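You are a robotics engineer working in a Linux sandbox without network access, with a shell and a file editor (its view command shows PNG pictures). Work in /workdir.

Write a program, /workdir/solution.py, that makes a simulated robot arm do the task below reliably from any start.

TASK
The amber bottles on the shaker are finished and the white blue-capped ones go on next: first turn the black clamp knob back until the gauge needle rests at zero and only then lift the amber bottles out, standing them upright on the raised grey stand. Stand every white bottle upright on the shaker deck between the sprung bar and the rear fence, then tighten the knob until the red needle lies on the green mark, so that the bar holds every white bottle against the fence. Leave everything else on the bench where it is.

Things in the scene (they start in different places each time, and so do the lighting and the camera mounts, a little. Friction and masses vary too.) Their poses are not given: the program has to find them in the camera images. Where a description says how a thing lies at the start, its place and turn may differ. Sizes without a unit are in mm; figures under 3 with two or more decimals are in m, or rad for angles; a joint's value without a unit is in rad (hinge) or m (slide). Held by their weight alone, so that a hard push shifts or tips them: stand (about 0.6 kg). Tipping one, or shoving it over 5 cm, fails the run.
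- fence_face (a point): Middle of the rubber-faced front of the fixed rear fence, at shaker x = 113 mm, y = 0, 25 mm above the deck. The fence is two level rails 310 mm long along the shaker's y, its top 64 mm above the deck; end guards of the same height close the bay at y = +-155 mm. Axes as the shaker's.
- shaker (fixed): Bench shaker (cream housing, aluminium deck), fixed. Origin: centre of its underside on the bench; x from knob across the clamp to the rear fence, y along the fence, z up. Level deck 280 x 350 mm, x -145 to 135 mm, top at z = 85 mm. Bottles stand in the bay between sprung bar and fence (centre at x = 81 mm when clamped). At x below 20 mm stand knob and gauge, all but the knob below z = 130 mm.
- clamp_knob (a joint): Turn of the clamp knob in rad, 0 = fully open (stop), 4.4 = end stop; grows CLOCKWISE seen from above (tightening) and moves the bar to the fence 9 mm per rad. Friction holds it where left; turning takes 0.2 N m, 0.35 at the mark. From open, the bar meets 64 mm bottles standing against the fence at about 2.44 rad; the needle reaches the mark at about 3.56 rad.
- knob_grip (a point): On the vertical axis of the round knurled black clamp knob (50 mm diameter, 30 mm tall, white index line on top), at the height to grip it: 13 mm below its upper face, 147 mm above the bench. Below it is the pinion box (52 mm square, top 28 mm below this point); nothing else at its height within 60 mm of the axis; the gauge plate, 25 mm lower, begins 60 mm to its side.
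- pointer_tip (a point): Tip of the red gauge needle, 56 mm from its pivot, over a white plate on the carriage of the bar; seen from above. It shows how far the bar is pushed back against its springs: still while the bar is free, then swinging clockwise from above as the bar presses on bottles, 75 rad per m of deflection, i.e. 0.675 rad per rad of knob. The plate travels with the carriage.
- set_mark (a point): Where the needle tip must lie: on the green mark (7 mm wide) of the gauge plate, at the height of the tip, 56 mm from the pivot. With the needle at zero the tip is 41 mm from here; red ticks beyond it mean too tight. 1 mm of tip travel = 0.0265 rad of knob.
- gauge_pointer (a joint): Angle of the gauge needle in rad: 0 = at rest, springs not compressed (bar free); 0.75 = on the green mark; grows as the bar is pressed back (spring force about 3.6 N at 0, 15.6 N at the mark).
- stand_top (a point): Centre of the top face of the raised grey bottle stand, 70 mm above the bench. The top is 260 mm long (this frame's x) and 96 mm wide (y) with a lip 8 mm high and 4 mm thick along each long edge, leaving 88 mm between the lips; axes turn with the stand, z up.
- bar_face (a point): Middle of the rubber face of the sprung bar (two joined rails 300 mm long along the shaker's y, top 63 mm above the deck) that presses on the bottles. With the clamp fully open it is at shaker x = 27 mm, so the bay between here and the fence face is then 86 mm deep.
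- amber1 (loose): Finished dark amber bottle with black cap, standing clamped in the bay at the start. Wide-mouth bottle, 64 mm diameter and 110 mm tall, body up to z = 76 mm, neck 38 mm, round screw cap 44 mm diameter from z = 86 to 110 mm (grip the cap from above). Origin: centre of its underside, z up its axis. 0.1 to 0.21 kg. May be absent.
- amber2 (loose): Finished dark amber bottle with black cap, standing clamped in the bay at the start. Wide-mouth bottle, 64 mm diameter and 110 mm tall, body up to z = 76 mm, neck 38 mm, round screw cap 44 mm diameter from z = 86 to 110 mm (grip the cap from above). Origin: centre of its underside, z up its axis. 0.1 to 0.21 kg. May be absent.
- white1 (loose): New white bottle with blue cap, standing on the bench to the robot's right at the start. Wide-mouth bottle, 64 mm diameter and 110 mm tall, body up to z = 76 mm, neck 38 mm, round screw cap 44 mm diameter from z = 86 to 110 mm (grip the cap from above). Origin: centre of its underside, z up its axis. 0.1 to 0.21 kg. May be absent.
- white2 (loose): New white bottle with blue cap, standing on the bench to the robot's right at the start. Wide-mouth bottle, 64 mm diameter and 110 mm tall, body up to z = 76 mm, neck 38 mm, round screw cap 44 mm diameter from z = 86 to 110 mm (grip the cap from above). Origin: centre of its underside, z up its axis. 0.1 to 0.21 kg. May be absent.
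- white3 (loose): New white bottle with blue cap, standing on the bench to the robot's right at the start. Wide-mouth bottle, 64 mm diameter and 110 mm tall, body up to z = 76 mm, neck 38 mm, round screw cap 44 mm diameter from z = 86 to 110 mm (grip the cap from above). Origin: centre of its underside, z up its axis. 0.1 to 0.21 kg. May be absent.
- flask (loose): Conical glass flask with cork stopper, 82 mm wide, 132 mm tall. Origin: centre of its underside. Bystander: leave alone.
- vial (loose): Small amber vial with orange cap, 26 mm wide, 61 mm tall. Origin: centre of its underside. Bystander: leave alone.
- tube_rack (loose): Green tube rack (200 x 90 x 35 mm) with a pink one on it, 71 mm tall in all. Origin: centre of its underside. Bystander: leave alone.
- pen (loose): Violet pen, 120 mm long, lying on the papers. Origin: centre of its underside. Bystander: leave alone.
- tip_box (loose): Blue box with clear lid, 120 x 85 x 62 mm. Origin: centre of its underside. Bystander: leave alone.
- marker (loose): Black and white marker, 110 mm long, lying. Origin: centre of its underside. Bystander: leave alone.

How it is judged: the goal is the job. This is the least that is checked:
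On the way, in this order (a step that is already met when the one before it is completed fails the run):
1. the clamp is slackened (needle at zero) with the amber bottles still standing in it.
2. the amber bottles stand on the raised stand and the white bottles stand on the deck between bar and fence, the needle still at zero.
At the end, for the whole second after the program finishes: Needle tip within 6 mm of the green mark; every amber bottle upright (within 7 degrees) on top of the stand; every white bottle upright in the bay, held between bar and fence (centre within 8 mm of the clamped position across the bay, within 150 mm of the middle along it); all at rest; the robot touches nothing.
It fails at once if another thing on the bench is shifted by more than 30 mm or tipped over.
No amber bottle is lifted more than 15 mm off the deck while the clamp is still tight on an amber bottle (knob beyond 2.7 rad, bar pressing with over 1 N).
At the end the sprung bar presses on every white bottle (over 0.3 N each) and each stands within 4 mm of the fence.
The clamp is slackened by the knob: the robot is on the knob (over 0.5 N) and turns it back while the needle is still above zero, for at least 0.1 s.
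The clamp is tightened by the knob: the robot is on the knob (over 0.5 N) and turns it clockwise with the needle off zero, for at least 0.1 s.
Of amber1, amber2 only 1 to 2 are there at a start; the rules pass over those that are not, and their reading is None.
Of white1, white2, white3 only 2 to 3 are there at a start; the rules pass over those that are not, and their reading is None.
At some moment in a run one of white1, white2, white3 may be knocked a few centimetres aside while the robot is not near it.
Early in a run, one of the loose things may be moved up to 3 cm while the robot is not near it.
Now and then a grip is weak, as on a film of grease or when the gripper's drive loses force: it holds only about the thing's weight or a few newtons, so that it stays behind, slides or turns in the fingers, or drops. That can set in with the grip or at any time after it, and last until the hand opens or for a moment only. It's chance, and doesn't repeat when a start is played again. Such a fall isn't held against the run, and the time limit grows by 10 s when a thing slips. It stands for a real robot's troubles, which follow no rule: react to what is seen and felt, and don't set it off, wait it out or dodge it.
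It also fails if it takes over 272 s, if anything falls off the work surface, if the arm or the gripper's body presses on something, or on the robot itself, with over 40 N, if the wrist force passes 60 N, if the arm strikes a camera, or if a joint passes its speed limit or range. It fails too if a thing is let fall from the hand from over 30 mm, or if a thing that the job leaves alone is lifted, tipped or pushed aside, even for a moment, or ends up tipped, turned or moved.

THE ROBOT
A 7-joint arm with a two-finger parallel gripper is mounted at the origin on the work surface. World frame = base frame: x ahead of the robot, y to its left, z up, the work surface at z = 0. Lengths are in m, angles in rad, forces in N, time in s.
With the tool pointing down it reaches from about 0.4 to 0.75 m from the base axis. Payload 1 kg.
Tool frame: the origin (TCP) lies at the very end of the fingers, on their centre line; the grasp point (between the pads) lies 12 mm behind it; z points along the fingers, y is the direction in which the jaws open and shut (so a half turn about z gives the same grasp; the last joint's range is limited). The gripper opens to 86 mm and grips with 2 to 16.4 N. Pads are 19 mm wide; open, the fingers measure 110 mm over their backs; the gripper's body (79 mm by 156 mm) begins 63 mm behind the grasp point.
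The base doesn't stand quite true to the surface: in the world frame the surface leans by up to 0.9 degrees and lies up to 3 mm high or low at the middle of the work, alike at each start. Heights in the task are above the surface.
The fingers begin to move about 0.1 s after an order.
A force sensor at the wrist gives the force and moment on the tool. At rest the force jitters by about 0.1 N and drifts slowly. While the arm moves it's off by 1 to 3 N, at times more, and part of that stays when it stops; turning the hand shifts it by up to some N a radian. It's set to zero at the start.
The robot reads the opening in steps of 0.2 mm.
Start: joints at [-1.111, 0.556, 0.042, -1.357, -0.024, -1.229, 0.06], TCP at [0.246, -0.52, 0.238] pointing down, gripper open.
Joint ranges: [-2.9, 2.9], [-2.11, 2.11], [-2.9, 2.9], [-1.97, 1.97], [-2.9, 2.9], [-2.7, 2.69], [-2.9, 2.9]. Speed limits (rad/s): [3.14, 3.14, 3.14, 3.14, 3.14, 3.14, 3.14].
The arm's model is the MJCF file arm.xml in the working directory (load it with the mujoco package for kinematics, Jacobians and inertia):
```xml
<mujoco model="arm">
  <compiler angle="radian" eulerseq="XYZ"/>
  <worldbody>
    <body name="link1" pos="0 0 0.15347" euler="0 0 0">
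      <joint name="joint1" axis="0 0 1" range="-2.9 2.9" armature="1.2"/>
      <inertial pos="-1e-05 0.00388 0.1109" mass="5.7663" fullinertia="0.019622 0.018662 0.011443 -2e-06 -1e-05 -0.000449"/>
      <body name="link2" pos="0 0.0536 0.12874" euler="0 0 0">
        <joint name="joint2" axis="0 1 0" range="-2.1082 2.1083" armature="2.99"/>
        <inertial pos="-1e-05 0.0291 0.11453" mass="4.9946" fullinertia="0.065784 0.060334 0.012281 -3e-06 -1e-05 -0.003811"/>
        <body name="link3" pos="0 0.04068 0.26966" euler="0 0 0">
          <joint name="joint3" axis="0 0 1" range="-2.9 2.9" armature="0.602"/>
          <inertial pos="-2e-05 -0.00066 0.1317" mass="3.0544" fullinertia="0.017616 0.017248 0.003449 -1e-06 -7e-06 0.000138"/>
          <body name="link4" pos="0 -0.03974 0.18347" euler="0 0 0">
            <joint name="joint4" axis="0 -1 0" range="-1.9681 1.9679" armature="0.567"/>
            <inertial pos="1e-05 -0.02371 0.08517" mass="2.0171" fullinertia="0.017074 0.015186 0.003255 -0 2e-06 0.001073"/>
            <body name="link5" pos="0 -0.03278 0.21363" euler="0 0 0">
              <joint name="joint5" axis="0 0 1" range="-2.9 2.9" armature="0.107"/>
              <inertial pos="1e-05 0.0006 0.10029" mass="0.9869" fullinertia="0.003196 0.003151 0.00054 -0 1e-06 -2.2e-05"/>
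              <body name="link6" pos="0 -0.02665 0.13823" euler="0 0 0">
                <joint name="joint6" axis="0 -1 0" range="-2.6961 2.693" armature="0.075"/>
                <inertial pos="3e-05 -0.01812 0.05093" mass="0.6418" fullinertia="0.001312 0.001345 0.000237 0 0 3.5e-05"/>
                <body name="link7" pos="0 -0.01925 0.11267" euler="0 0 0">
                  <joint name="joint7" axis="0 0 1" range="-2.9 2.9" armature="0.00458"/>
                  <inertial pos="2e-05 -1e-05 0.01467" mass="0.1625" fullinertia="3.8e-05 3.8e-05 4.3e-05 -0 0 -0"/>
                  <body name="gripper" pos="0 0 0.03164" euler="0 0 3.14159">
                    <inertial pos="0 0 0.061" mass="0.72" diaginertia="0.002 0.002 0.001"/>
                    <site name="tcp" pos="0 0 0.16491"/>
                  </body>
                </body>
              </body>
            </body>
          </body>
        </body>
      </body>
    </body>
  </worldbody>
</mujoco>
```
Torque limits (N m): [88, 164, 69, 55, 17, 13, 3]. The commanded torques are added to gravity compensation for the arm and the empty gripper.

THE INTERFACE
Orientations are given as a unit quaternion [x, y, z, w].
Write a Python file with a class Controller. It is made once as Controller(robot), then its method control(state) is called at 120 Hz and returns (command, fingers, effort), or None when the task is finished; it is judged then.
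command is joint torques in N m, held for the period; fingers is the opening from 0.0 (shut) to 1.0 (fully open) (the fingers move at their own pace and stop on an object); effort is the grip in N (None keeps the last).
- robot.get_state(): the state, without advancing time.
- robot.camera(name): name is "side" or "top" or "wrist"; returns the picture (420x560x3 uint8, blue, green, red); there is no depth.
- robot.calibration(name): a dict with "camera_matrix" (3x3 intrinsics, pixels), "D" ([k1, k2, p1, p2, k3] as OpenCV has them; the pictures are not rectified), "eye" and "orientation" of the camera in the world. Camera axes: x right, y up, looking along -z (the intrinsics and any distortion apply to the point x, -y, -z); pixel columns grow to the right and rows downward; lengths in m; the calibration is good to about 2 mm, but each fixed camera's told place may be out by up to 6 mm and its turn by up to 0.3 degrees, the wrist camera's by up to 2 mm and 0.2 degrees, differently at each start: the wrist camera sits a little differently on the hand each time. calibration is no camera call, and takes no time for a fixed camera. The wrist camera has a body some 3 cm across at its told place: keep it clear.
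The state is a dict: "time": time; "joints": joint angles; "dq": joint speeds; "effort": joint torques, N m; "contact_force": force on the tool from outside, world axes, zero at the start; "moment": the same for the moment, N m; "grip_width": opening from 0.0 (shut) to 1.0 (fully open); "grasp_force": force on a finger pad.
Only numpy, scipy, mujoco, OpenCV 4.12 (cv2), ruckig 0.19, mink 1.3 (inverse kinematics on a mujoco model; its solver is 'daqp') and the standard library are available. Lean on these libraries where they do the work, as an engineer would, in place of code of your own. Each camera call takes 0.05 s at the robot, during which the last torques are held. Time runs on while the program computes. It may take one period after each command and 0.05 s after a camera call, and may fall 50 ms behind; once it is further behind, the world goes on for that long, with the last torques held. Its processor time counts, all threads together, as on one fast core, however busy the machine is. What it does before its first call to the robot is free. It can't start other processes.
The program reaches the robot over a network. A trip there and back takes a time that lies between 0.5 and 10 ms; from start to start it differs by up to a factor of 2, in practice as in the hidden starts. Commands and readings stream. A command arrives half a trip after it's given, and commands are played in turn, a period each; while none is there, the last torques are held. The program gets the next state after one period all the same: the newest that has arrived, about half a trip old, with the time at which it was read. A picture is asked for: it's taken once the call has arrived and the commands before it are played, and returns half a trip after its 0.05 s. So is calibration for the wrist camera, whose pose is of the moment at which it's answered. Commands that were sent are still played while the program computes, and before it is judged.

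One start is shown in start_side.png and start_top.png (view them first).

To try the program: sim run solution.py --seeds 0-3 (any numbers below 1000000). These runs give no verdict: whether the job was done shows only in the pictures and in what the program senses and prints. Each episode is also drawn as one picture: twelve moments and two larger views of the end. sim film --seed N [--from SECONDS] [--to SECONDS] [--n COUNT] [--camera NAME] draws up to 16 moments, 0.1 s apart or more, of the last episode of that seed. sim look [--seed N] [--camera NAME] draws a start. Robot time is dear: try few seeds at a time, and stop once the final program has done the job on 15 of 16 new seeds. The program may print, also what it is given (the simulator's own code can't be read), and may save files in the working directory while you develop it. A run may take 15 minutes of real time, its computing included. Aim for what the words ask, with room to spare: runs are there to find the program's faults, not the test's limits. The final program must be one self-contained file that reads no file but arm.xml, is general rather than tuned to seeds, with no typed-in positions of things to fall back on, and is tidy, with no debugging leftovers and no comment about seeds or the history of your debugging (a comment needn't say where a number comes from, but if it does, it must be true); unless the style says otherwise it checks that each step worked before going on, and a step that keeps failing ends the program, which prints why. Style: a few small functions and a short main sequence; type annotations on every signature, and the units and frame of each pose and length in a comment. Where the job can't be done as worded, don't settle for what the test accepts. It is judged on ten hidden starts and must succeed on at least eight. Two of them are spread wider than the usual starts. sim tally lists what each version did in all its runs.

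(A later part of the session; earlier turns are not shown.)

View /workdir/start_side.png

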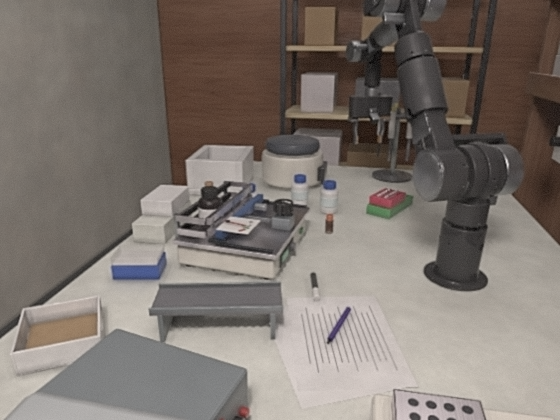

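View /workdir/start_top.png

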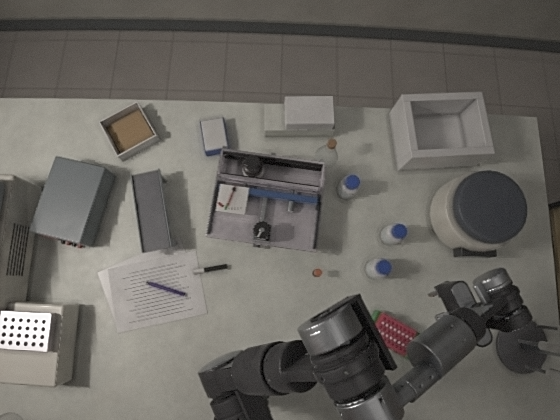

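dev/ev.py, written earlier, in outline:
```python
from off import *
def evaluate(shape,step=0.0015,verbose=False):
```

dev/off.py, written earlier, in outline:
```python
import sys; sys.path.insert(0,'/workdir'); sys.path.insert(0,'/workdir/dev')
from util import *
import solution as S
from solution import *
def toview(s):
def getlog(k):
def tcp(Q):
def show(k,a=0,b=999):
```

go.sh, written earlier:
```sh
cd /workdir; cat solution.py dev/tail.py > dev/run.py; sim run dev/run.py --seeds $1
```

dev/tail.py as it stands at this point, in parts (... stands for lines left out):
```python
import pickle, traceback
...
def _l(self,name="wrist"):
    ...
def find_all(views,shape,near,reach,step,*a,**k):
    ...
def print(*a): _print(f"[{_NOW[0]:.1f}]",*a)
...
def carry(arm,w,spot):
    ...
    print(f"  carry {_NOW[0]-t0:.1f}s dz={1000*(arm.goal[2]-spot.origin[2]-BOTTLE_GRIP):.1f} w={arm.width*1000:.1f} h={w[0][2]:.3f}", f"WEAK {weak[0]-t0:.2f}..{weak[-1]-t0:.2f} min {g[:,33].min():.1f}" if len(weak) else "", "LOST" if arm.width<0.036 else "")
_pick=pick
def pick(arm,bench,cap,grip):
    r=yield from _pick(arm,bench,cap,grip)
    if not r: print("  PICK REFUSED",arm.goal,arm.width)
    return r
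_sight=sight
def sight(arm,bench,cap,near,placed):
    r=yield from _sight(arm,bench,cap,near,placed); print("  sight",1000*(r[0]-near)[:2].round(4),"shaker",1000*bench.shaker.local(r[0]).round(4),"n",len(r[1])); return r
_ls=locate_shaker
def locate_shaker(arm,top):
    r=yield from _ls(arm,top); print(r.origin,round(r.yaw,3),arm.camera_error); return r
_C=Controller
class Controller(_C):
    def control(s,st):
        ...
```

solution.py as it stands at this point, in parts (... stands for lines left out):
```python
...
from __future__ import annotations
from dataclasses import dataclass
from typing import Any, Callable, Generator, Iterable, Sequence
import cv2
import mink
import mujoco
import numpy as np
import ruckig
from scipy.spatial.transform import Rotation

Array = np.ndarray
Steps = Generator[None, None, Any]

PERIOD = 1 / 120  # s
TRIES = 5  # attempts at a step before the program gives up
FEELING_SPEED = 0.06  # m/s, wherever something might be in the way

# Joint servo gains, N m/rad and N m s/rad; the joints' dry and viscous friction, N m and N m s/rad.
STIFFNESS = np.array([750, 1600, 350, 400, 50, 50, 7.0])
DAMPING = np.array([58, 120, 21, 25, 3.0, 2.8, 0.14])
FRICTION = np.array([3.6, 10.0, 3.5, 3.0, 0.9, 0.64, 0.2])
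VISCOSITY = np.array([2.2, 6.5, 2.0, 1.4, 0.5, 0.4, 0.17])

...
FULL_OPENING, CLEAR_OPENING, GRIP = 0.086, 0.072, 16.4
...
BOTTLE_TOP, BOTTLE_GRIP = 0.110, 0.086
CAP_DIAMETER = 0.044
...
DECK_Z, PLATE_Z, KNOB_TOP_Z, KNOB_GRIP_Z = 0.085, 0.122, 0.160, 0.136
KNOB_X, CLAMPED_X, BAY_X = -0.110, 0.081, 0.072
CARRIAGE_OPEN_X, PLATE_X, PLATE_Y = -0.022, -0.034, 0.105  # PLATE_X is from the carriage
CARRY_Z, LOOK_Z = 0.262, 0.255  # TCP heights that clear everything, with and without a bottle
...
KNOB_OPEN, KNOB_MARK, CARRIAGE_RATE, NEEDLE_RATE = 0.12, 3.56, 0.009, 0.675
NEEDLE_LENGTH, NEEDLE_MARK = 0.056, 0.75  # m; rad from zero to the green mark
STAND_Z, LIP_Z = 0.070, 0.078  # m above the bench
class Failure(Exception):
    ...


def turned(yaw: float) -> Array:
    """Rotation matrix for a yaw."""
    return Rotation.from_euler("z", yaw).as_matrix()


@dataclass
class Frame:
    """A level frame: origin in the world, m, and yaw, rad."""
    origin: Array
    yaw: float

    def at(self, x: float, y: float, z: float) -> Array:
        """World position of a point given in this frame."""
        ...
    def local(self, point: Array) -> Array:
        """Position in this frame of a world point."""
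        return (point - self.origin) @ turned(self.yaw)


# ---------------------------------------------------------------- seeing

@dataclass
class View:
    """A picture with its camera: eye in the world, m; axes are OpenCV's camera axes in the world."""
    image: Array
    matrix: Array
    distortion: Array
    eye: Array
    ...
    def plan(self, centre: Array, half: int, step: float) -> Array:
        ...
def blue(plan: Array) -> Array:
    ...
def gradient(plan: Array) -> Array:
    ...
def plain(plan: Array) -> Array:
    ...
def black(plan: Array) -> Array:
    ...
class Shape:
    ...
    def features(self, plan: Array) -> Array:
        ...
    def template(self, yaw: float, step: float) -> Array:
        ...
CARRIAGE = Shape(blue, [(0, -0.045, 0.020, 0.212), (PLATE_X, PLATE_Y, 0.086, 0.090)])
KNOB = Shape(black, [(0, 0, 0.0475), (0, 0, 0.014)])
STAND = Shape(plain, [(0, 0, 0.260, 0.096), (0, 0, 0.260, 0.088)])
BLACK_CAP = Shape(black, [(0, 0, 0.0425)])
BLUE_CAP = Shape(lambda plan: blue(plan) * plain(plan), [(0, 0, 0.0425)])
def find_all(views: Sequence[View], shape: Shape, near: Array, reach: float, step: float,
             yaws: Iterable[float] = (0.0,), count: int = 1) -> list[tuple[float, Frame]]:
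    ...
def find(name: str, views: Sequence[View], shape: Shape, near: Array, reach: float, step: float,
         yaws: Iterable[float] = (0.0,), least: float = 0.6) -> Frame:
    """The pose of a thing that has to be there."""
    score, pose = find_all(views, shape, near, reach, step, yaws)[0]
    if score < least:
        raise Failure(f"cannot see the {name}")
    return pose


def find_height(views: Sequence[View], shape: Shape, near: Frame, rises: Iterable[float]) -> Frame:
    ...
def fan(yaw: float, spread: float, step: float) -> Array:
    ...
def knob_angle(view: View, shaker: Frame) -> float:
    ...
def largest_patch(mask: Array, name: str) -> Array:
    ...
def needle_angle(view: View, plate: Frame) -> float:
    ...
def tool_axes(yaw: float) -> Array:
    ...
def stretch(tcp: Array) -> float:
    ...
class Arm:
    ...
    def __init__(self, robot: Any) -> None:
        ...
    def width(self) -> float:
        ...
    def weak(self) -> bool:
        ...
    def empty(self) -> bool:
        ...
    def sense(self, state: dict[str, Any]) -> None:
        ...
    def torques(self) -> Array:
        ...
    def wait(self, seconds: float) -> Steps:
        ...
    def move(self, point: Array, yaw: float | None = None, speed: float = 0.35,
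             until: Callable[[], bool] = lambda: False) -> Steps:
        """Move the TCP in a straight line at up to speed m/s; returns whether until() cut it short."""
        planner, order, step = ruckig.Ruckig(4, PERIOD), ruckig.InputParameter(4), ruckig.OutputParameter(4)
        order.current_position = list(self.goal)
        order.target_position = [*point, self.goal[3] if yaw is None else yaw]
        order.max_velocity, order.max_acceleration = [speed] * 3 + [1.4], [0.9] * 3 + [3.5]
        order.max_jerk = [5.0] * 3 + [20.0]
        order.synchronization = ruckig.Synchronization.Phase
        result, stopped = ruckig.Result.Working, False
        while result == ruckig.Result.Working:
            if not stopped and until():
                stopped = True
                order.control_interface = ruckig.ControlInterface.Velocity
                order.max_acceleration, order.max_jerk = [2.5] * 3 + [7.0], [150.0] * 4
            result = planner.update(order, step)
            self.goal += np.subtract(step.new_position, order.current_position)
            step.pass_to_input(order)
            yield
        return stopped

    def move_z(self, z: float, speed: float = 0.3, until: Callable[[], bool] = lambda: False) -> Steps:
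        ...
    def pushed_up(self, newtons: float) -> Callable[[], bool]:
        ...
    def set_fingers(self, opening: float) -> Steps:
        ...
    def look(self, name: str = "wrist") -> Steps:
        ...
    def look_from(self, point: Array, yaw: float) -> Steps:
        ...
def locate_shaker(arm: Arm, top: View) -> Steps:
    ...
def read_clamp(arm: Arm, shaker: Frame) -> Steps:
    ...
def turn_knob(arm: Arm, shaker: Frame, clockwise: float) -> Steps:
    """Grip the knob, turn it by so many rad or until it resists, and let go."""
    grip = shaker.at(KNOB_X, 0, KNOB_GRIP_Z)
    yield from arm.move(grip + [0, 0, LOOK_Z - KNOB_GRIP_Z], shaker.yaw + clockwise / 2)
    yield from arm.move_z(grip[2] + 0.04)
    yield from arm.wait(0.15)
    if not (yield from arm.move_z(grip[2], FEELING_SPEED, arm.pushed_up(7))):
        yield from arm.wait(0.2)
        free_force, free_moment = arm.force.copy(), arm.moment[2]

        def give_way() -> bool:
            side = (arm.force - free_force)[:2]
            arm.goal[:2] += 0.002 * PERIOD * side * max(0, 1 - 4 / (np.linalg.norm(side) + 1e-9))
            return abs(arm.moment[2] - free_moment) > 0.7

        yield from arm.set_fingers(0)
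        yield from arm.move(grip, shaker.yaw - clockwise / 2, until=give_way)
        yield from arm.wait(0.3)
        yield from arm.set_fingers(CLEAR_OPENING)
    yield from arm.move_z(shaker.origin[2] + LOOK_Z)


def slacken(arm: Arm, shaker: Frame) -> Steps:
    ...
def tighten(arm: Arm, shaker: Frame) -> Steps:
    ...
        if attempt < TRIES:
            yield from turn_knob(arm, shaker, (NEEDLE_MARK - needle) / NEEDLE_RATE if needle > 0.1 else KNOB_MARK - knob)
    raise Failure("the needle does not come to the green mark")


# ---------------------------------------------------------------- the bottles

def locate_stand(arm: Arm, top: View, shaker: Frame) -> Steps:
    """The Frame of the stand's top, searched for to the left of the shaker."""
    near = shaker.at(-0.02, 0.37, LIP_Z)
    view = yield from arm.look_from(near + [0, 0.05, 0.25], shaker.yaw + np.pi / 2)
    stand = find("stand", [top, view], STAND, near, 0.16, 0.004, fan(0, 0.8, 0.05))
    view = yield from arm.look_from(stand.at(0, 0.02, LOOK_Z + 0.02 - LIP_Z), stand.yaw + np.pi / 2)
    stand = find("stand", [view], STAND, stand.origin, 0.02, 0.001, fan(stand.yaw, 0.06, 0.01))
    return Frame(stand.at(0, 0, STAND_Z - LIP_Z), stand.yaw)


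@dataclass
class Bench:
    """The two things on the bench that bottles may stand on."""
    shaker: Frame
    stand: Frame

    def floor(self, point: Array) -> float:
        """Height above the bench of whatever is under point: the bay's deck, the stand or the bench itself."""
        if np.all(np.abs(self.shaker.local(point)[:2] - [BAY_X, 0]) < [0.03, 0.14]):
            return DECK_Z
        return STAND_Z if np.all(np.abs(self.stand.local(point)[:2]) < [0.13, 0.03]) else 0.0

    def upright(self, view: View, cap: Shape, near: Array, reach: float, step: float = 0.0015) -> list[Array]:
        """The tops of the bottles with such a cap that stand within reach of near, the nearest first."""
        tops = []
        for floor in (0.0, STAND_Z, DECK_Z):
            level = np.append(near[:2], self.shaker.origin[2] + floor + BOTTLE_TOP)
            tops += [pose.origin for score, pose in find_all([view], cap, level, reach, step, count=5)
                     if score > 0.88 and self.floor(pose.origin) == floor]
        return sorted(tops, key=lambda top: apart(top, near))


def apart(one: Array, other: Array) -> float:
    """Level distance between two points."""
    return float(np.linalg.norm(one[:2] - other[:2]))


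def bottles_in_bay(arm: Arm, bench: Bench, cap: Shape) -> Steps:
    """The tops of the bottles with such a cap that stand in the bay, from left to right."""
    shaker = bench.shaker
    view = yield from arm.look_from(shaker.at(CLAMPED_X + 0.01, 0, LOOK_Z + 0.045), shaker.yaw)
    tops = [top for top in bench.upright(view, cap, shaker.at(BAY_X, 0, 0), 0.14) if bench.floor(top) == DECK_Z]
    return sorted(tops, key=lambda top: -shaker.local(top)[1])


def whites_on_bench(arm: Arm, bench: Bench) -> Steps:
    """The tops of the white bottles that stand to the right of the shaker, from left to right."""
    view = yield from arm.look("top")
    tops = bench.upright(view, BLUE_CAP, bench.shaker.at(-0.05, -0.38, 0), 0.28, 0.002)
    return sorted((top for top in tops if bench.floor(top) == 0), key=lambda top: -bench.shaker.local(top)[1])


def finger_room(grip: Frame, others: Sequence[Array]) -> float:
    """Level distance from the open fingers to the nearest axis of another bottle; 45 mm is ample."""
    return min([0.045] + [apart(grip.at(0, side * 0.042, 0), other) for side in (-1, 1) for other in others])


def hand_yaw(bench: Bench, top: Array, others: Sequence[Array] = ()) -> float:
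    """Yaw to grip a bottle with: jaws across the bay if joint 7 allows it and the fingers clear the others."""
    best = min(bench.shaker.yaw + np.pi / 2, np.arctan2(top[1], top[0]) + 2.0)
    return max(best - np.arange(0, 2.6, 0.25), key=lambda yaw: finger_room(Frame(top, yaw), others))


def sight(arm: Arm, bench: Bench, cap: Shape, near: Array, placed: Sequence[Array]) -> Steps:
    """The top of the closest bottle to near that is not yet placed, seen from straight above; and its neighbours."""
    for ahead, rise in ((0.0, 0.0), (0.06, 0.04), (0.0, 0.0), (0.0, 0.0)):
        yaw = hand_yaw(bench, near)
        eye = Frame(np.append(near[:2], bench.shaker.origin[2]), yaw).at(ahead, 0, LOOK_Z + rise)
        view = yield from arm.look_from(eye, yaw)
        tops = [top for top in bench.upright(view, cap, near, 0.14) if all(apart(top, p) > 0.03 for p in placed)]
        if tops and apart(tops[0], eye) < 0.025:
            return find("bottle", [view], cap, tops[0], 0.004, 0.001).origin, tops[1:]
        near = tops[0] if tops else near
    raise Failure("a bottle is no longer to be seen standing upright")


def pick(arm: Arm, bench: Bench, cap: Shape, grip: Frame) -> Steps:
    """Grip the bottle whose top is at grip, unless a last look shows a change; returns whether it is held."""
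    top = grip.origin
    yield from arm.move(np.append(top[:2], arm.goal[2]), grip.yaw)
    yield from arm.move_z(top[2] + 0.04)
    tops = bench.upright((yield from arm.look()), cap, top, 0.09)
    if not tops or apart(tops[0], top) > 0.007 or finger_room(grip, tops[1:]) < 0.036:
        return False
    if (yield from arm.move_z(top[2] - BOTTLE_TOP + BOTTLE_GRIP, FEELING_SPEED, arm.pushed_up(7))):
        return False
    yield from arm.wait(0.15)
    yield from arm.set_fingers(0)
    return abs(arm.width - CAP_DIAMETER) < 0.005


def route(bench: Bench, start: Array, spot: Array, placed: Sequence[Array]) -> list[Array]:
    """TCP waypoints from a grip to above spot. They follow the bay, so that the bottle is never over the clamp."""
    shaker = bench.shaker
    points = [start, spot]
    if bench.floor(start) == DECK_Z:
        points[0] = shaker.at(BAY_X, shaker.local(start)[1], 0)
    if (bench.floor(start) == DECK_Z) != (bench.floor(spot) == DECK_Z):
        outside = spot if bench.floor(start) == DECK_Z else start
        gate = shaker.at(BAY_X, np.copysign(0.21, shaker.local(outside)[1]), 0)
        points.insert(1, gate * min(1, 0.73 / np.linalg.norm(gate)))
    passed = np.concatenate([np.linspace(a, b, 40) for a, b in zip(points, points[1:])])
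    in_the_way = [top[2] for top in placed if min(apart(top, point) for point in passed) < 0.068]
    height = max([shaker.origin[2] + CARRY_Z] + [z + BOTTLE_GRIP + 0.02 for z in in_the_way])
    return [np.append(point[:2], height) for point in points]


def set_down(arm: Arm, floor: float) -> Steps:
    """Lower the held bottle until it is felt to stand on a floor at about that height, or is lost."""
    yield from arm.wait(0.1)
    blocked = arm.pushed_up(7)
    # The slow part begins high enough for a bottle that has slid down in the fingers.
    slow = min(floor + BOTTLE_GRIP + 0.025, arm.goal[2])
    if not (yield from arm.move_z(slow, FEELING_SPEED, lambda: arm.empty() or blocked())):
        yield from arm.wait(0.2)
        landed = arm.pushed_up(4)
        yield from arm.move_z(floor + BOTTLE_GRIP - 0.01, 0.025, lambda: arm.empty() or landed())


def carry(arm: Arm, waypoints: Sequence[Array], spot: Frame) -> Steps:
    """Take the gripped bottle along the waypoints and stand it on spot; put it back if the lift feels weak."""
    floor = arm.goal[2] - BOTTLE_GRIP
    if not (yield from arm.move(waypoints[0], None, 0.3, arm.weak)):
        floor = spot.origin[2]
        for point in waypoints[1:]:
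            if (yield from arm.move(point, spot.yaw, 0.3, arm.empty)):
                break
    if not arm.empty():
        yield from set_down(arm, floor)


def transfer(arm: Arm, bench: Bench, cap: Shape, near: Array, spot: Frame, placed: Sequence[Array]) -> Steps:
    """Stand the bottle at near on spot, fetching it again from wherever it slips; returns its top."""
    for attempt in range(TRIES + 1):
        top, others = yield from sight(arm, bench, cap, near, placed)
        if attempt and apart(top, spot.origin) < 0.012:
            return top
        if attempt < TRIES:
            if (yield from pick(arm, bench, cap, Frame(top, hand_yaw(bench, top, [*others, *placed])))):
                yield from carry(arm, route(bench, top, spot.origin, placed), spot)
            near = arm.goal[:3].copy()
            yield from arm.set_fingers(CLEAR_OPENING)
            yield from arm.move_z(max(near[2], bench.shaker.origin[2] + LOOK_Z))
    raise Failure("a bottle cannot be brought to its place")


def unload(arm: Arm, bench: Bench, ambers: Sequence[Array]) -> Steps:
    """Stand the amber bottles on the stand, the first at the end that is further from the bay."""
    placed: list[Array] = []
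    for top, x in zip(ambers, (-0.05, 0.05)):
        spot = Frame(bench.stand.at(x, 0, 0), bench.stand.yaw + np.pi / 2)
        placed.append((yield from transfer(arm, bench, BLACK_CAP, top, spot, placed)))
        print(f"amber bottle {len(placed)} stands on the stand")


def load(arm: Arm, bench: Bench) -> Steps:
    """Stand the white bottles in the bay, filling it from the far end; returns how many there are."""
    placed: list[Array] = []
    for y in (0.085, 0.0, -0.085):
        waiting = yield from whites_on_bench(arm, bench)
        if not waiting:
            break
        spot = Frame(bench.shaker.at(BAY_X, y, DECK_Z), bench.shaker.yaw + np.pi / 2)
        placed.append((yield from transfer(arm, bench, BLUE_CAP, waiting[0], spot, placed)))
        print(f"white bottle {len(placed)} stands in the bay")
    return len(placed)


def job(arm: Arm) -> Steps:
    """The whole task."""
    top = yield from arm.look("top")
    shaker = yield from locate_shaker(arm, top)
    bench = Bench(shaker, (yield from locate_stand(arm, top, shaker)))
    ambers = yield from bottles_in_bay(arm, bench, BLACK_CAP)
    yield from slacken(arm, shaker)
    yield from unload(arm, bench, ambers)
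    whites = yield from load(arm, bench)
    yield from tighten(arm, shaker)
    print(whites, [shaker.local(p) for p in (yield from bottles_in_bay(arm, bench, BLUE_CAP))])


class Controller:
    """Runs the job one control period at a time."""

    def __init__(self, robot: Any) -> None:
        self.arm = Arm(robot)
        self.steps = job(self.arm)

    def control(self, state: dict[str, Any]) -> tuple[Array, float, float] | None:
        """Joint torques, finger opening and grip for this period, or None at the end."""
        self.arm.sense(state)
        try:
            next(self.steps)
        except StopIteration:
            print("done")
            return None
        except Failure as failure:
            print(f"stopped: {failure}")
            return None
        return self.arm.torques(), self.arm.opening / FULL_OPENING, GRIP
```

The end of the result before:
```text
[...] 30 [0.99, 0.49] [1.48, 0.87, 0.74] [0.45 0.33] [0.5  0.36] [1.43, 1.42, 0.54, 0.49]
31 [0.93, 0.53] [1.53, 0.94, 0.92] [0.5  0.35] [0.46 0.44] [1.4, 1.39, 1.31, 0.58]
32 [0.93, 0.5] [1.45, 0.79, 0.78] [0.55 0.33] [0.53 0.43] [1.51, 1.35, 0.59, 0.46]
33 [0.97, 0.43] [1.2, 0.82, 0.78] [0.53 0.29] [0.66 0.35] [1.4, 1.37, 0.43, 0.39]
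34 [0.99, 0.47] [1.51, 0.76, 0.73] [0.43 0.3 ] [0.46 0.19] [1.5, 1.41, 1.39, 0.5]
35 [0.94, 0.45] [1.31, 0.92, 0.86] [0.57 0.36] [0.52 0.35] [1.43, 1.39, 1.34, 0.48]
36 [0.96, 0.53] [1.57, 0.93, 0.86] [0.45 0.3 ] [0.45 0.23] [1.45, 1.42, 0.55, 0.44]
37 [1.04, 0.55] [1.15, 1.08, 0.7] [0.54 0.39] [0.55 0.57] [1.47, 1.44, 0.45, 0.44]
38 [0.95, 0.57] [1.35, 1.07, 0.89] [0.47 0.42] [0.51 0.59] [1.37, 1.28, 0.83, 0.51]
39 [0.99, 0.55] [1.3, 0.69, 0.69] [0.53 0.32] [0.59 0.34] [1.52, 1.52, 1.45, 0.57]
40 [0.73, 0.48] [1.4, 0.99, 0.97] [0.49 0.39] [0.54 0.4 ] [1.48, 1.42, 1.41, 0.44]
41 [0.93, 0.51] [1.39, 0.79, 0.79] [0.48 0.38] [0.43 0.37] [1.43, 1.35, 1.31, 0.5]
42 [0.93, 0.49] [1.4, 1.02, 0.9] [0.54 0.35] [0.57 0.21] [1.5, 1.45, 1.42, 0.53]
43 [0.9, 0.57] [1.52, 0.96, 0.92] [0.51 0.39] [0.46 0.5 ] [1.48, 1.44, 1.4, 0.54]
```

```bash
cd /workdir/dev; python -c "
from ev import *
for k in T:
    L=getlog(k)[3];on=(L[:,33]>1)&(L[:,32]>0.047)&(L[:,32]<0.06);idx=np.where(on)[0]
    print(k,[(np.ptp(L[g,22:24],axis=0).max().round(4)*1000,np.linalg.norm(L[g[10:],26:28],axis=1).max().round(1),abs(L[g[10:],31]).max().round(2)) for g in np.split(idx,np.where(np.diff(idx)>20)[0]+1) if len(g)>40])
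" | sed 's/np.float32//g'
cd ..; python - <<'E'
s=open('solution.py').read()
def rep(a,b):
    global s
    assert s.count(a)==1,a
    s=s.replace(a,b)
a=s.index("def locate_stand"); b=s.index("class Controller")
s=s[:a]+'''def locate_stand(arm: Arm, top: View, shaker: Frame) -> Steps:
    """The Frame of the stand's top: the first of its likely places, left of the shaker, that a close look confirms."""
    for _, stand in find_all([top], STAND, shaker.at(-0.03, 0.38, LIP_Z), 0.17, 0.003, fan(0, 0.8, 0.05), 4):
        if stretch(stand.at(0, 0, CARRY_Z - LIP_Z)) > 0.78:
            continue
        view = yield from arm.look_from(stand.at(0, 0.02, LOOK_Z + 0.02 - LIP_Z), stand.yaw + np.pi / 2)
        _, stand = find_all([view], STAND, stand.origin, 0.046, 0.002, fan(stand.yaw, 0.15, 0.025))[0]
        score, stand = find_all([view], STAND, stand.origin, 0.006, 0.001, fan(stand.yaw, 0.02, 0.01))[0]
        if score > SURE:
            return Frame(stand.at(0, 0, STAND_Z - LIP_Z), stand.yaw)
    raise Failure("cannot see the stand")


@dataclass
class Bench:
    """The two things on the bench that bottles may stand on."""
    shaker: Frame
    stand: Frame

    def floor(self, point: Array) -> float | None:
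        """Height above the bench that a bottle with its axis through point stands at; None where none can."""
        x, y, _ = self.shaker.local(point)
        if abs(x) < 0.16 and abs(y) < 0.19:
            return DECK_Z if abs(x - BAY_X) < 0.025 and abs(y) < 0.135 else None
        x, y, _ = self.stand.local(point)
        return STAND_Z if abs(x) < 0.13 and abs(y) < 0.04 else 0.0

    def upright(self, view: View, cap: Shape, near: Array, reach: float, step: float = 0.001) -> list[Array]:
        """The tops of the bottles with such a cap that stand within reach of near, the nearest first."""
        tops = []
        for floor in (0.0, STAND_Z, DECK_Z):
            level = np.append(near[:2], self.shaker.origin[2] + floor + BOTTLE_TOP)
            tops += [pose.origin for score, pose in find_all([view], cap, level, reach, step, count=5)
                     if score > SURE and self.floor(pose.origin) == floor]
        return sorted(tops, key=lambda top: apart(top, near))


def bottles_in_bay(arm: Arm, bench: Bench, cap: Shape) -> Steps:
    """The tops of the bottles with such a cap that stand in the bay, from left to right, from two looks."""
    shaker, tops = bench.shaker, []
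    for y in (0.04, -0.04):
        view = yield from arm.look_from(shaker.at(CLAMPED_X + 0.005, y, LOOK_Z + 0.04), shaker.yaw)
        seen = bench.upright(view, cap, shaker.at(BAY_X, 0, 0), 0.14)
        tops += [top for top in unlike(seen, tops) if bench.floor(top) == DECK_Z]
    return sorted(tops, key=lambda top: -shaker.local(top)[1])


def whites_on_bench(arm: Arm, bench: Bench) -> Steps:
    """The tops of the white bottles that stand to the right of the shaker, from left to right."""
    yield from arm.move(bench.shaker.at(0.03, 0.1, LOOK_Z))  # out of the top camera's way
    view = yield from arm.look("top")
    tops = bench.upright(view, BLUE_CAP, bench.shaker.at(-0.05, -0.43, 0), 0.3, 0.002)
    return sorted((top for top in tops if bench.floor(top) == 0), key=lambda top: -bench.shaker.local(top)[1])


def finger_room(grip: Frame, others: Sequence[Array]) -> float:
    """Level distance from the open fingers to the nearest axis of another bottle, up to an ample 45 mm."""
    return min([0.045] + [apart(grip.at(0, side * 0.042, 0), other) for side in (-1, 1) for other in others])


def hand_yaw(bench: Bench, top: Array, others: Sequence[Array] = ()) -> float:
    """Yaw to grip a bottle with: jaws across the bay if joint 7 allows it and the fingers clear the others."""
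    best = min(bench.shaker.yaw + np.pi / 2, np.arctan2(top[1], top[0]) + 1.9)
    return max(best - np.arange(0, 2.6, 0.25), key=lambda yaw: finger_room(Frame(top, yaw), others))


def sight(arm: Arm, bench: Bench, cap: Shape, near: Array, placed: Sequence[Array]) -> Steps:
    """The tops of the unplaced bottles around near; the first is the closest, seen from straight above."""
    tops = [near]
    for _ in range(TRIES):
        yaw = hand_yaw(bench, near)
        ahead, rise = (0.0, 0.0) if tops else (0.06, 0.04)  # a wider view when the last one showed nothing
        eye = Frame(np.append(near[:2], bench.shaker.origin[2]), yaw).at(ahead, 0, LOOK_Z + rise)
        view = yield from arm.look_from(eye, yaw)
        tops = unlike(bench.upright(view, cap, near, 0.15), placed)
        if tops and apart(tops[0], eye) < 0.025:
            return tops
        near = tops[0] if tops else near
    raise Failure("a bottle is no longer to be seen standing upright")


def pick(arm: Arm, bench: Bench, cap: Shape, grip: Frame) -> Steps:
    """Grip the bottle whose top is at grip, unless a last look shows a change; returns whether it is held."""
    top = grip.origin
    yield from arm.move(np.append(top[:2], arm.goal[2]), grip.yaw)
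    yield from arm.move_z(top[2] + 0.04)
    tops = bench.upright((yield from arm.look()), cap, top, 0.09)
    if not tops or apart(tops[0], top) > 0.006 or finger_room(grip, tops[1:]) < 0.036:
        return False
    if (yield from arm.move_z(top[2] - BOTTLE_TOP + BOTTLE_GRIP, FEELING_SPEED, arm.pushed_up(7))):
        return False
    yield from arm.wait(0.15)
    yield from arm.set_fingers(0)
    return abs(arm.width - CAP_DIAMETER) < 0.005


def route(bench: Bench, start: Array, end: Array, placed: Sequence[Array]) -> list[Array]:
    """TCP waypoints from above start to above end; they use the bay's ends, so as not to pass over the clamp."""
    shaker, points = bench.shaker, [start, end]
    starts_inside, ends_inside = (bench.floor(point) == DECK_Z for point in points)
    if starts_inside:
        points[0] = shaker.at(BAY_X, shaker.local(start)[1], 0)
    if starts_inside != ends_inside:
        gate = shaker.at(BAY_X, np.copysign(0.21, shaker.local(end if starts_inside else start)[1]), 0)
        points.insert(1, gate * min(1, 0.73 / np.linalg.norm(gate)))
    passed = np.concatenate([np.linspace(a, b, 40) for a, b in zip(points, points[1:])])
    in_the_way = [top[2] for top in placed if min(apart(top, point) for point in passed) < 0.068]
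    height = max([shaker.origin[2] + CARRY_Z] + [z + BOTTLE_GRIP + 0.02 for z in in_the_way])
    return [np.append(point[:2], height) for point in points]


def set_down(arm: Arm, floor: float) -> Steps:
    """Lower the held bottle until it is felt to stand at about height floor; returns False if it is stopped short."""
    yield from arm.wait(0.1)
    blocked = arm.pushed_up(7)
    slow = min(floor + BOTTLE_GRIP + 0.025, arm.goal[2])  # high enough for a bottle that has slid in the fingers
    if (yield from arm.move_z(slow, FEELING_SPEED, lambda: arm.empty() or blocked())):
        return False
    yield from arm.wait(0.2)
    landed = arm.pushed_up(4)
    yield from arm.move_z(floor + BOTTLE_GRIP - 0.01, 0.025, lambda: arm.empty() or landed())
    return True


def follow(arm: Arm, waypoints: Sequence[Array], yaw: float) -> Steps:
    """Carry the bottle along the waypoints; returns whether it is still in the hand."""
    for point in waypoints:
        if arm.empty() or (yield from arm.move(point, yaw, CARRY_SPEED, arm.empty)):
            return False
    return True


def carry(arm: Arm, waypoints: Sequence[Array], spot: Frame) -> Steps:
    """Stand the gripped bottle on spot. It goes back if the lift feels weak or its way down is blocked."""
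    start_floor, start_yaw = arm.goal[2] - BOTTLE_GRIP, arm.goal[3]
    if not (yield from arm.move(waypoints[0], None, CARRY_SPEED, arm.weak)):
        if (yield from follow(arm, waypoints[1:], spot.yaw)) and (yield from set_down(arm, spot.origin[2])):
            return
        yield from follow(arm, waypoints[::-1], start_yaw)
    if not arm.empty():
        yield from set_down(arm, start_floor)


def transfer(arm: Arm, bench: Bench, cap: Shape, near: Array, spot: Frame, placed: Sequence[Array]) -> Steps:
    """Stand the bottle at near on spot, fetching it again from wherever it ends up instead; returns its top."""
    top, *others = yield from sight(arm, bench, cap, near, placed)
    for _ in range(TRIES):
        if (yield from pick(arm, bench, cap, Frame(top, hand_yaw(bench, top, [*others, *placed])))):
            yield from carry(arm, route(bench, top, spot.origin, placed), spot)
        yield from arm.set_fingers(CLEAR_OPENING)
        yield from arm.move_z(max(arm.goal[2], bench.shaker.origin[2] + LOOK_Z))
        top, *others = yield from sight(arm, bench, cap, arm.goal[:3].copy(), placed)
        if apart(top, spot.origin) < 0.012:
            return top
        print("the bottle is not in its place: trying again")
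    raise Failure("a bottle cannot be brought to its place")


def unload(arm: Arm, bench: Bench) -> Steps:
    """Stand the amber bottles on the stand, the first at the end that is further from the bay."""
    placed: list[Array] = []
    waiting = yield from bottles_in_bay(arm, bench, BLACK_CAP)
    for x in (-0.05, 0.05):
        if waiting:
            spot = Frame(bench.stand.at(x, 0, 0), bench.stand.yaw + np.pi / 2)
            placed.append((yield from transfer(arm, bench, BLACK_CAP, waiting[0], spot, placed)))
            print(f"amber bottle {len(placed)} stands on the stand")
            waiting = yield from bottles_in_bay(arm, bench, BLACK_CAP)
    if waiting or not placed:
        raise Failure(f"{len(placed)} amber bottles are on the stand and {len(waiting)} are seen in the bay")


def load(arm: Arm, bench: Bench) -> Steps:
    """Stand the white bottles in the bay, filling it from its far end; returns how many there are."""
    placed: list[Array] = []
    waiting = yield from whites_on_bench(arm, bench)
    expected = max(len(waiting), 2)
    for y in (0.102, 0.0, -0.102):
        if waiting:
            spot = Frame(bench.shaker.at(BAY_X, y, DECK_Z), bench.shaker.yaw + np.pi / 2)
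            placed.append((yield from transfer(arm, bench, BLUE_CAP, waiting[0], spot, placed)))
            print(f"white bottle {len(placed)} stands in the bay")
            waiting = yield from whites_on_bench(arm, bench)
    if waiting or len(placed) < expected:
        raise Failure(f"only {len(placed)} of the white bottles are in the bay")
    return len(placed)


def check_clamped(arm: Arm, bench: Bench, count: int) -> Steps:
    """See that so many white bottles stand against the fence."""
    tops = yield from bottles_in_bay(arm, bench, BLUE_CAP)
    held = sum(abs(bench.shaker.local(top)[0] - CLAMPED_X) < 0.004 for top in tops)
    if held != count:
        raise Failure(f"{held} of {count} white bottles are seen against the fence")


# ---------------------------------------------------------------- the job

def job(arm: Arm) -> Steps:
    """The whole task."""
    top = yield from arm.look("top")
    shaker = yield from locate_shaker(arm, top)
    yield from slacken(arm, shaker)
    bench = Bench(shaker, (yield from locate_stand(arm, top, shaker)))
    yield from unload(arm, bench)
    count = yield from load(arm, bench)
    yield from tighten(arm, shaker)
    yield from check_clamped(arm, bench, count)


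'''+s[b:]
rep('''@dataclass
class Frame:''','''def apart(one: Array, other: Array) -> float:
    """Level distance between two points."""
    return float(np.linalg.norm(one[:2] - other[:2]))


def unlike(tops: Sequence[Array], known: Sequence[Array]) -> list[Array]:
    """Those bottle tops that are none of the known ones."""
    return [top for top in tops if all(apart(top, other) > 0.03 for other in known)]


@dataclass
class Frame:''')
rep("FEELING_SPEED = 0.06  # m/s, wherever something might be in the way\n","CARRY_SPEED, FEELING_SPEED = 0.3, 0.06  # m/s: with a bottle, and wherever something might be in the way\nSURE = 1.0  # least score at which a cap or the stand counts as seen\n")
rep("""        planner, order, step = ruckig""","""        if stretch(point) > 0.805:
            raise Failure(f"the point {point.round(2)} is out of reach")
        planner, order, step = ruckig""")
rep("least: float = 0.6","least: float = 0.55")
open('solution.py','w').write(s)
t=open('dev/tail.py').read()
t=t.replace("len(r[1])","len(r)-1")
t=t.replace("_sight=sight","""_bib=bottles_in_bay
def bottles_in_bay(arm,bench,cap):
    r=yield from _bib(arm,bench,cap); print("  bay",[(1000*bench.shaker.local(p)[:2]).round(1).tolist() for p in r]); return r
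_sight=sight""")
open('dev/tail.py','w').write(t)
E
```

```text
280763 [((0.79999995), (6.0), (0.24)), ((0.0), (3.0), (0.35))]
292223 [((0.0), (3.0), (0.24)), ((0.0), (3.1), (0.35))]
305257 [((0.0), (4.1), (0.24)), ((0.0), (2.9), (0.35))]
298146 [((0.0), (3.6), (0.24)), ((0.0), (5.3), (0.35))]
281838 [((0.0), (2.9), (0.24))]
290664 [((0.0), (3.1), (0.23)), ((0.0), (2.8), (0.35))]
317844 [((0.0), (3.3), (0.28)), ((0.0), (4.3), (0.34)), ((0.0), (3.1), (0.33))]
277466 [((0.0), (3.3), (0.24))]
312691 [((0.6), (4.8), (0.25)), ((0.0), (2.6), (0.36)), ((0.0), (1.6), (0.09))]
291156 [((0.0), (3.3), (0.26))]
317628 [((0.0), (4.0), (0.23)), ((0.0), (2.7), (0.35)), ((0.0), (2.7), (0.37))]
```

```bash
cd /workdir; python - <<'E'
s=open('solution.py').read()
def rep(a,b):
    global s
    assert s.count(a)==1,a
    s=s.replace(a,b)
a=s.index("        free_force, free_moment"); b=s.index("        yield from arm.wait(0.3)\n")
s=s[:a]+'''        free = arm.moment[2]
        yield from arm.set_fingers(0)
        yield from arm.move(grip, shaker.yaw - clockwise / 2, until=lambda: abs(arm.moment[2] - free) > 0.7)
'''+s[b:]
rep("self.goal += np.subtract(step.new_position, order.current_position)","self.goal = np.array(step.new_position)")
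open('solution.py','w').write(s)
E
bash dev/go.sh 4,7,9,11 | grep -v 'bottle . stands'
```

```text
seed 4: ran (152.79 s, 5.67 s of it while the program computed)
  peaks (forces smoothed over 0.04 s; joint_speed as a share of its limit): {'wrist_N': 6.84, 'joint_speed': 0.53}
  printed:
    [10.6] [0.5998 0.039  0.0015] -0.093 [-0.0006  0.0018  0.    ]
    [13.5] knob at 3.64 rad, needle at 0.79 rad
    [24.8] knob at 0.08 rad, needle at 0.01 rad
    [31.3]   bay [[82.9, 66.3], [81.5, -80.5]]
    [33.3]   sight [-2.  1.] shaker [ 80.8  67.1 195. ] n 1
    [43.2]   carry 6.0s dz=0.8 w=44.0 h=0.263  
    [45.7]   sight [0. 0.] shaker [-153.6  337.6  180. ] n 0
    [49.3]   bay [[80.5, -80.6]]
    [51.3]   sight [-1. -1.] shaker [ 79.6 -81.6 195. ] n 0
    [61.6]   carry 6.3s dz=0.4 w=44.0 h=0.263  
    [64.1]   sight [1. 0.] shaker [-53.2 348.5 180. ] n 0
    [67.5]   bay []
    [71.5]   sight [ 6. -3.] shaker [ -71.7 -326.6  110. ] n 1
    [82.2]   carry 6.4s dz=0.6 w=44.0 h=0.263  
    [84.6]   sight [ 1. -1.] shaker [ 73.1 101.1 195. ] n 0
    [88.6]   sight [ 4. -4.] shaker [-181.7 -418.2  110. ] n 1
    [93.8]   carry 0.9s dz=-95.0 w=44.0 h=0.263 WEAK 0.01..0.86 min 6.1 
    [96.5]   sight [-2.  1.] shaker [-183.8 -417.4  110. ] n 1
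    [96.5] the bottle is not in its place: trying again
    [107.3]   carry 6.6s dz=-2.3 w=44.0 h=0.263  
    [109.7]   sight [ 0. -1.] shaker [ 72.1  -1.  195. ] n 0
    [114.2]   sight [ 9. -4.] shaker [ -23.3 -489.8  110. ] n 0
    [124.7]   carry 6.2s dz=-0.8 w=44.0 h=0.263  
    [127.2]   sight [0. 0.] shaker [  72. -102.  195.] n 0
    [131.3] knob at 0.03 rad, needle at 0.01 rad
    [142.6] knob at 3.52 rad, needle at 0.79 rad
    [148.8] knob at 3.59 rad, needle at 0.74 rad
    [151.3]   bay [[82.7, 100.4], [82.0, -0.1], [80.5, -101.7]]
    [151.3] done
    log 281838
seed 7: ran (102.37 s, 4.72 s of it while the program computed)
  peaks (forces smoothed over 0.04 s; joint_speed as a share of its limit): {'wrist_N': 5.6, 'joint_speed': 0.57}
  printed:
    [10.8] [0.5393 0.0029 0.003 ] -0.076 [-0.0001  0.002   0.    ]
    [13.3] knob at 3.52 rad, needle at 0.75 rad
    [24.5] knob at 0.22 rad, needle at 0.00 rad
    [31.3]   bay [[81.7, 83.0]]
    [33.4]   sight [0. 0.] shaker [ 81.7  83.  195. ] n 0
    [43.3]   carry 5.9s dz=0.8 w=44.0 h=0.265  
    [45.9]   sight [ 2. -1.] shaker [-135.   310.8  180. ] n 0
    [49.3]   bay []
    [53.2]   sight [3. 0.] shaker [ -35.5 -264.4  110. ] n 0
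    [63.8]   carry 6.3s dz=-1.1 w=44.0 h=0.265  
    [66.3]   sight [0. 1.] shaker [ 71.9 103.  195. ] n 0
    [70.1]   sight [1. 1.] shaker [-225.9 -346.1  110. ] n 0
    [81.0]   carry 6.7s dz=-2.5 w=44.0 h=0.265  
    [83.5]   sight [1. 0.] shaker [ 73.    0.1 195. ] n 0
    [87.3] knob at 0.20 rad, needle at -0.00 rad
    [98.3] knob at 3.48 rad, needle at 0.72 rad
    [100.9]   bay [[81.2, 103.0], [81.9, 1.8]]
    [100.9] done
    log 277466
seed 9: ran (127.33 s, 6.25 s of it while the program computed)
  peaks (forces smoothed over 0.04 s; joint_speed as a share of its limit): {'wrist_N': 5.39, 'joint_speed': 0.52}
  printed:
    [10.5] [ 0.5421 -0.0249  0.003 ] 0.069 [-0.0005  0.0007  0.    ]
    [14.0] knob at 3.39 rad, needle at 0.62 rad
    [24.9] knob at 0.10 rad, needle at 0.02 rad
    [31.7]   bay [[80.6, 95.6], [80.8, -104.9]]
    [33.9]   sight [1. 1.] shaker [ 81.7  96.6 195. ] n 0
    [38.7]   carry 0.9s dz=5.0 w=44.2 h=0.265 WEAK -0.01..0.85 min 3.3 
    [41.2]   sight [ 0. -1.] shaker [ 81.6  95.6 195. ] n 0
    [41.2] the bottle is not in its place: trying again
    [50.9]   carry 5.7s dz=0.6 w=44.0 h=0.265  
    [53.4]   sight [ 1. -1.] shaker [-75.7 350.6 180. ] n 0
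    [56.8]   bay [[80.8, -104.9]]
    [59.0]   sight [ 0. -1.] shaker [  80.7 -105.9  195. ] n 0
    [69.3]   carry 6.4s dz=0.8 w=44.0 h=0.265  
    [71.8]   sight [ 0. -1.] shaker [ 20.3 375.  180. ] n 0
    [75.2]   bay []
    [79.0]   sight [-3. -4.] shaker [  64.  -245.4  110. ] n 1
    [89.4]   carry 6.0s dz=-0.0 w=44.0 h=0.265  
    [91.8]   sight [1. 0.] shaker [ 73.  101.9 195. ] n 0
    [95.5]   sight [-5. -4.] shaker [ -59.9 -297.   110. ] n 0
    [105.8]   carry 6.0s dz=-1.3 w=44.0 h=0.265  
    [108.3]   sight [ 1. -1.] shaker [ 72.9  -1.1 195. ] n 0
    [112.0] knob at 0.10 rad, needle at 0.01 rad
    [123.3] knob at 3.56 rad, needle at 0.74 rad
    [125.8]   bay [[82.0, 101.6], [82.0, 0.3]]
    [125.8] done
    log 291156
seed 11: ran (102.35 s, 4.37 s of it while the program computed)
  peaks (forces smoothed over 0.04 s; joint_speed as a share of its limit): {'wrist_N': 5.26, 'joint_speed': 0.51}
  printed:
    [10.8] [0.605  0.0214 0.003 ] -0.105 [0.0011 0.0006 0.    ]
    [13.2] knob at 3.63 rad, needle at 0.79 rad
    [24.5] knob at 0.12 rad, needle at 0.01 rad
    [30.9]   bay [[80.2, -77.6]]
    [33.0]   sight [ 0. -2.] shaker [ 80.4 -79.6 195. ] n 0
    [43.2]   carry 6.4s dz=1.2 w=44.0 h=0.265  
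    [45.7]   sight [0. 1.] shaker [-131.5  341.1  180. ] n 0
    [49.2]   bay []
    [53.0]   sight [11. -3.] shaker [ 113.8 -256.9  110. ] n 0
    [63.8]   carry 6.1s dz=0.2 w=44.0 h=0.265  
    [66.3]   sight [0. 3.] shaker [ 71.7 105.  195. ] n 0
    [70.0]   sight [ 7. -1.] shaker [-203.6 -298.4  110. ] n 0
    [80.8]   carry 6.6s dz=-2.7 w=44.0 h=0.265  
    [83.3]   sight [0. 1.] shaker [ 71.9   1.  195. ] n 0
    [87.1] knob at 0.12 rad, needle at 0.01 rad
    [98.3] knob at 3.56 rad, needle at 0.74 rad
    [100.9]   bay [[83.1, 104.7], [81.8, 2.0]]
    [100.9] done
    log 287785
seed 4 drawn, picture: /workdir/pics/film_31_4.png
seed 7 drawn, picture: /workdir/pics/film_31_7.png
seed 9 drawn, picture: /workdir/pics/film_31_9.png
seed 11 drawn, picture: /workdir/pics/film_31_11.png
4 run
```

View /workdir/pics/film_31_4.png

```bash
cd /workdir/dev; python -c "
from off import *
for k in (281838,277466,291156,287785):
  for f in getlog(k)[2]:
    if f['shape'] in('CARRIAGE',) and f['reach']!=0.012: print(k,round(f['t'],1),f['shape'],f['views'],[(round(s,2),o,round(float(y),3)) for s,o,y in f['r']])
vs,V,F,L=getlog(277466)
p=[f for f in F if f['shape']=='CARRIAGE'][-1]['r'][0]
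for step in (0.0015,0.001,0.0007):
  print(step,[round(find_all(vs[3:5],CARRIAGE,p[1],0.004,step,[y])[0][0],3) for y in np.arange(-0.09,-0.04,0.004)])
vs,V,F,L=getlog(281838)
ims=[vs[i].image for i in range(len(vs)) if V[i]['t']>131 and V[i]['t']<149]
cv2.imwrite('../m.png',np.hstack(ims))
show(281838,131,150) if 0 else 0
"
```

View /workdir/m.png

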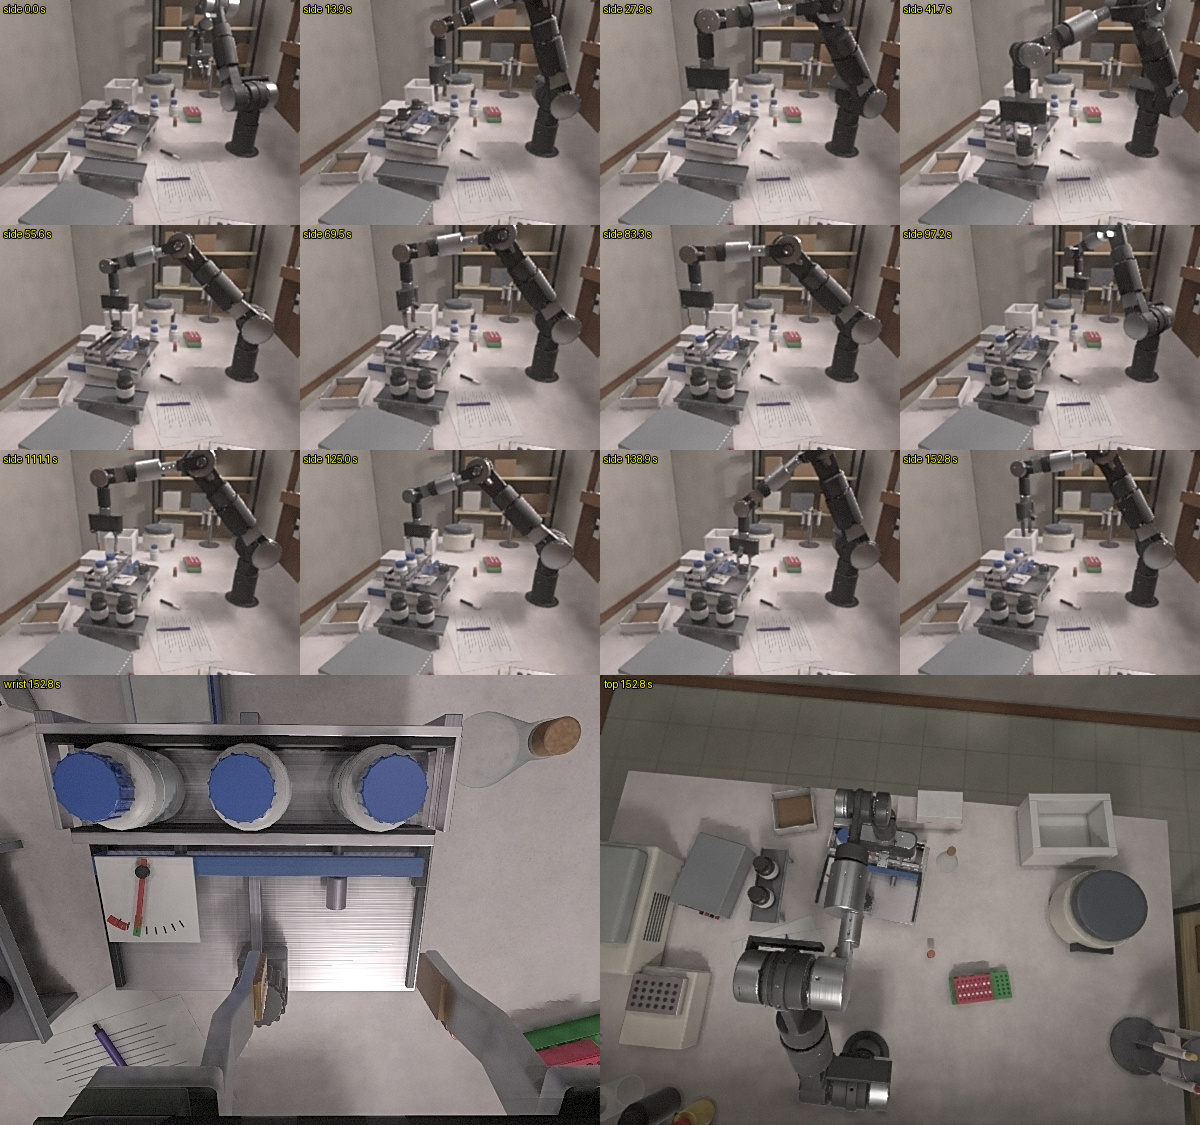

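```text
281838 0.3 CARRIAGE [0] [(0.96, array([0.612, 0.036, 0.122]), -0.1)]
281838 10.6 CARRIAGE [3, 4] [(1.17, array([0.6135, 0.039 , 0.122 ]), -0.084)]
281838 10.6 CARRIAGE [3, 4] [(1.22, array([0.6135, 0.038 , 0.1235]), -0.093)]
277466 0.3 CARRIAGE [0] [(0.95, array([0.552, 0.004, 0.122]), -0.05)]
277466 10.8 CARRIAGE [3, 4] [(1.1, array([0.549 , 0.0055, 0.122 ]), -0.082)]
277466 10.8 CARRIAGE [3, 4] [(1.17, array([0.55  , 0.0045, 0.125 ]), -0.076)]
291156 0.3 CARRIAGE [0] [(1.0, array([ 0.56 , -0.02 ,  0.122]), 0.05)]
291156 10.5 CARRIAGE [3, 4] [(1.15, array([ 0.5525, -0.023 ,  0.122 ]), 0.066)]
291156 10.5 CARRIAGE [3, 4] [(1.24, array([ 0.5535, -0.024 ,  0.125 ]), 0.069)]
287785 0.3 CARRIAGE [0] [(0.97, array([0.608, 0.02 , 0.122]), -0.15)]
287785 10.8 CARRIAGE [3, 4] [(1.14, array([0.617, 0.02 , 0.122]), -0.102)]
287785 10.8 CARRIAGE [3, 4] [(1.16, array([0.618, 0.019, 0.125]), -0.105)]
0.0015 [1.106, 1.136, 1.159, 1.169, 1.169, 1.149, 1.122, 1.137, 1.147, 1.146, 1.128, 1.098, 1.067]
0.001 [1.077, 1.122, 1.153, 1.168, 1.163, 1.155, 1.128, 1.127, 1.146, 1.153, 1.134, 1.101, 1.076]
0.0007 [1.047, 1.077, 1.122, 1.143, 1.164, 1.15, 1.107, 1.11, 1.141, 1.14, 1.114, 1.077, 1.028]
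```

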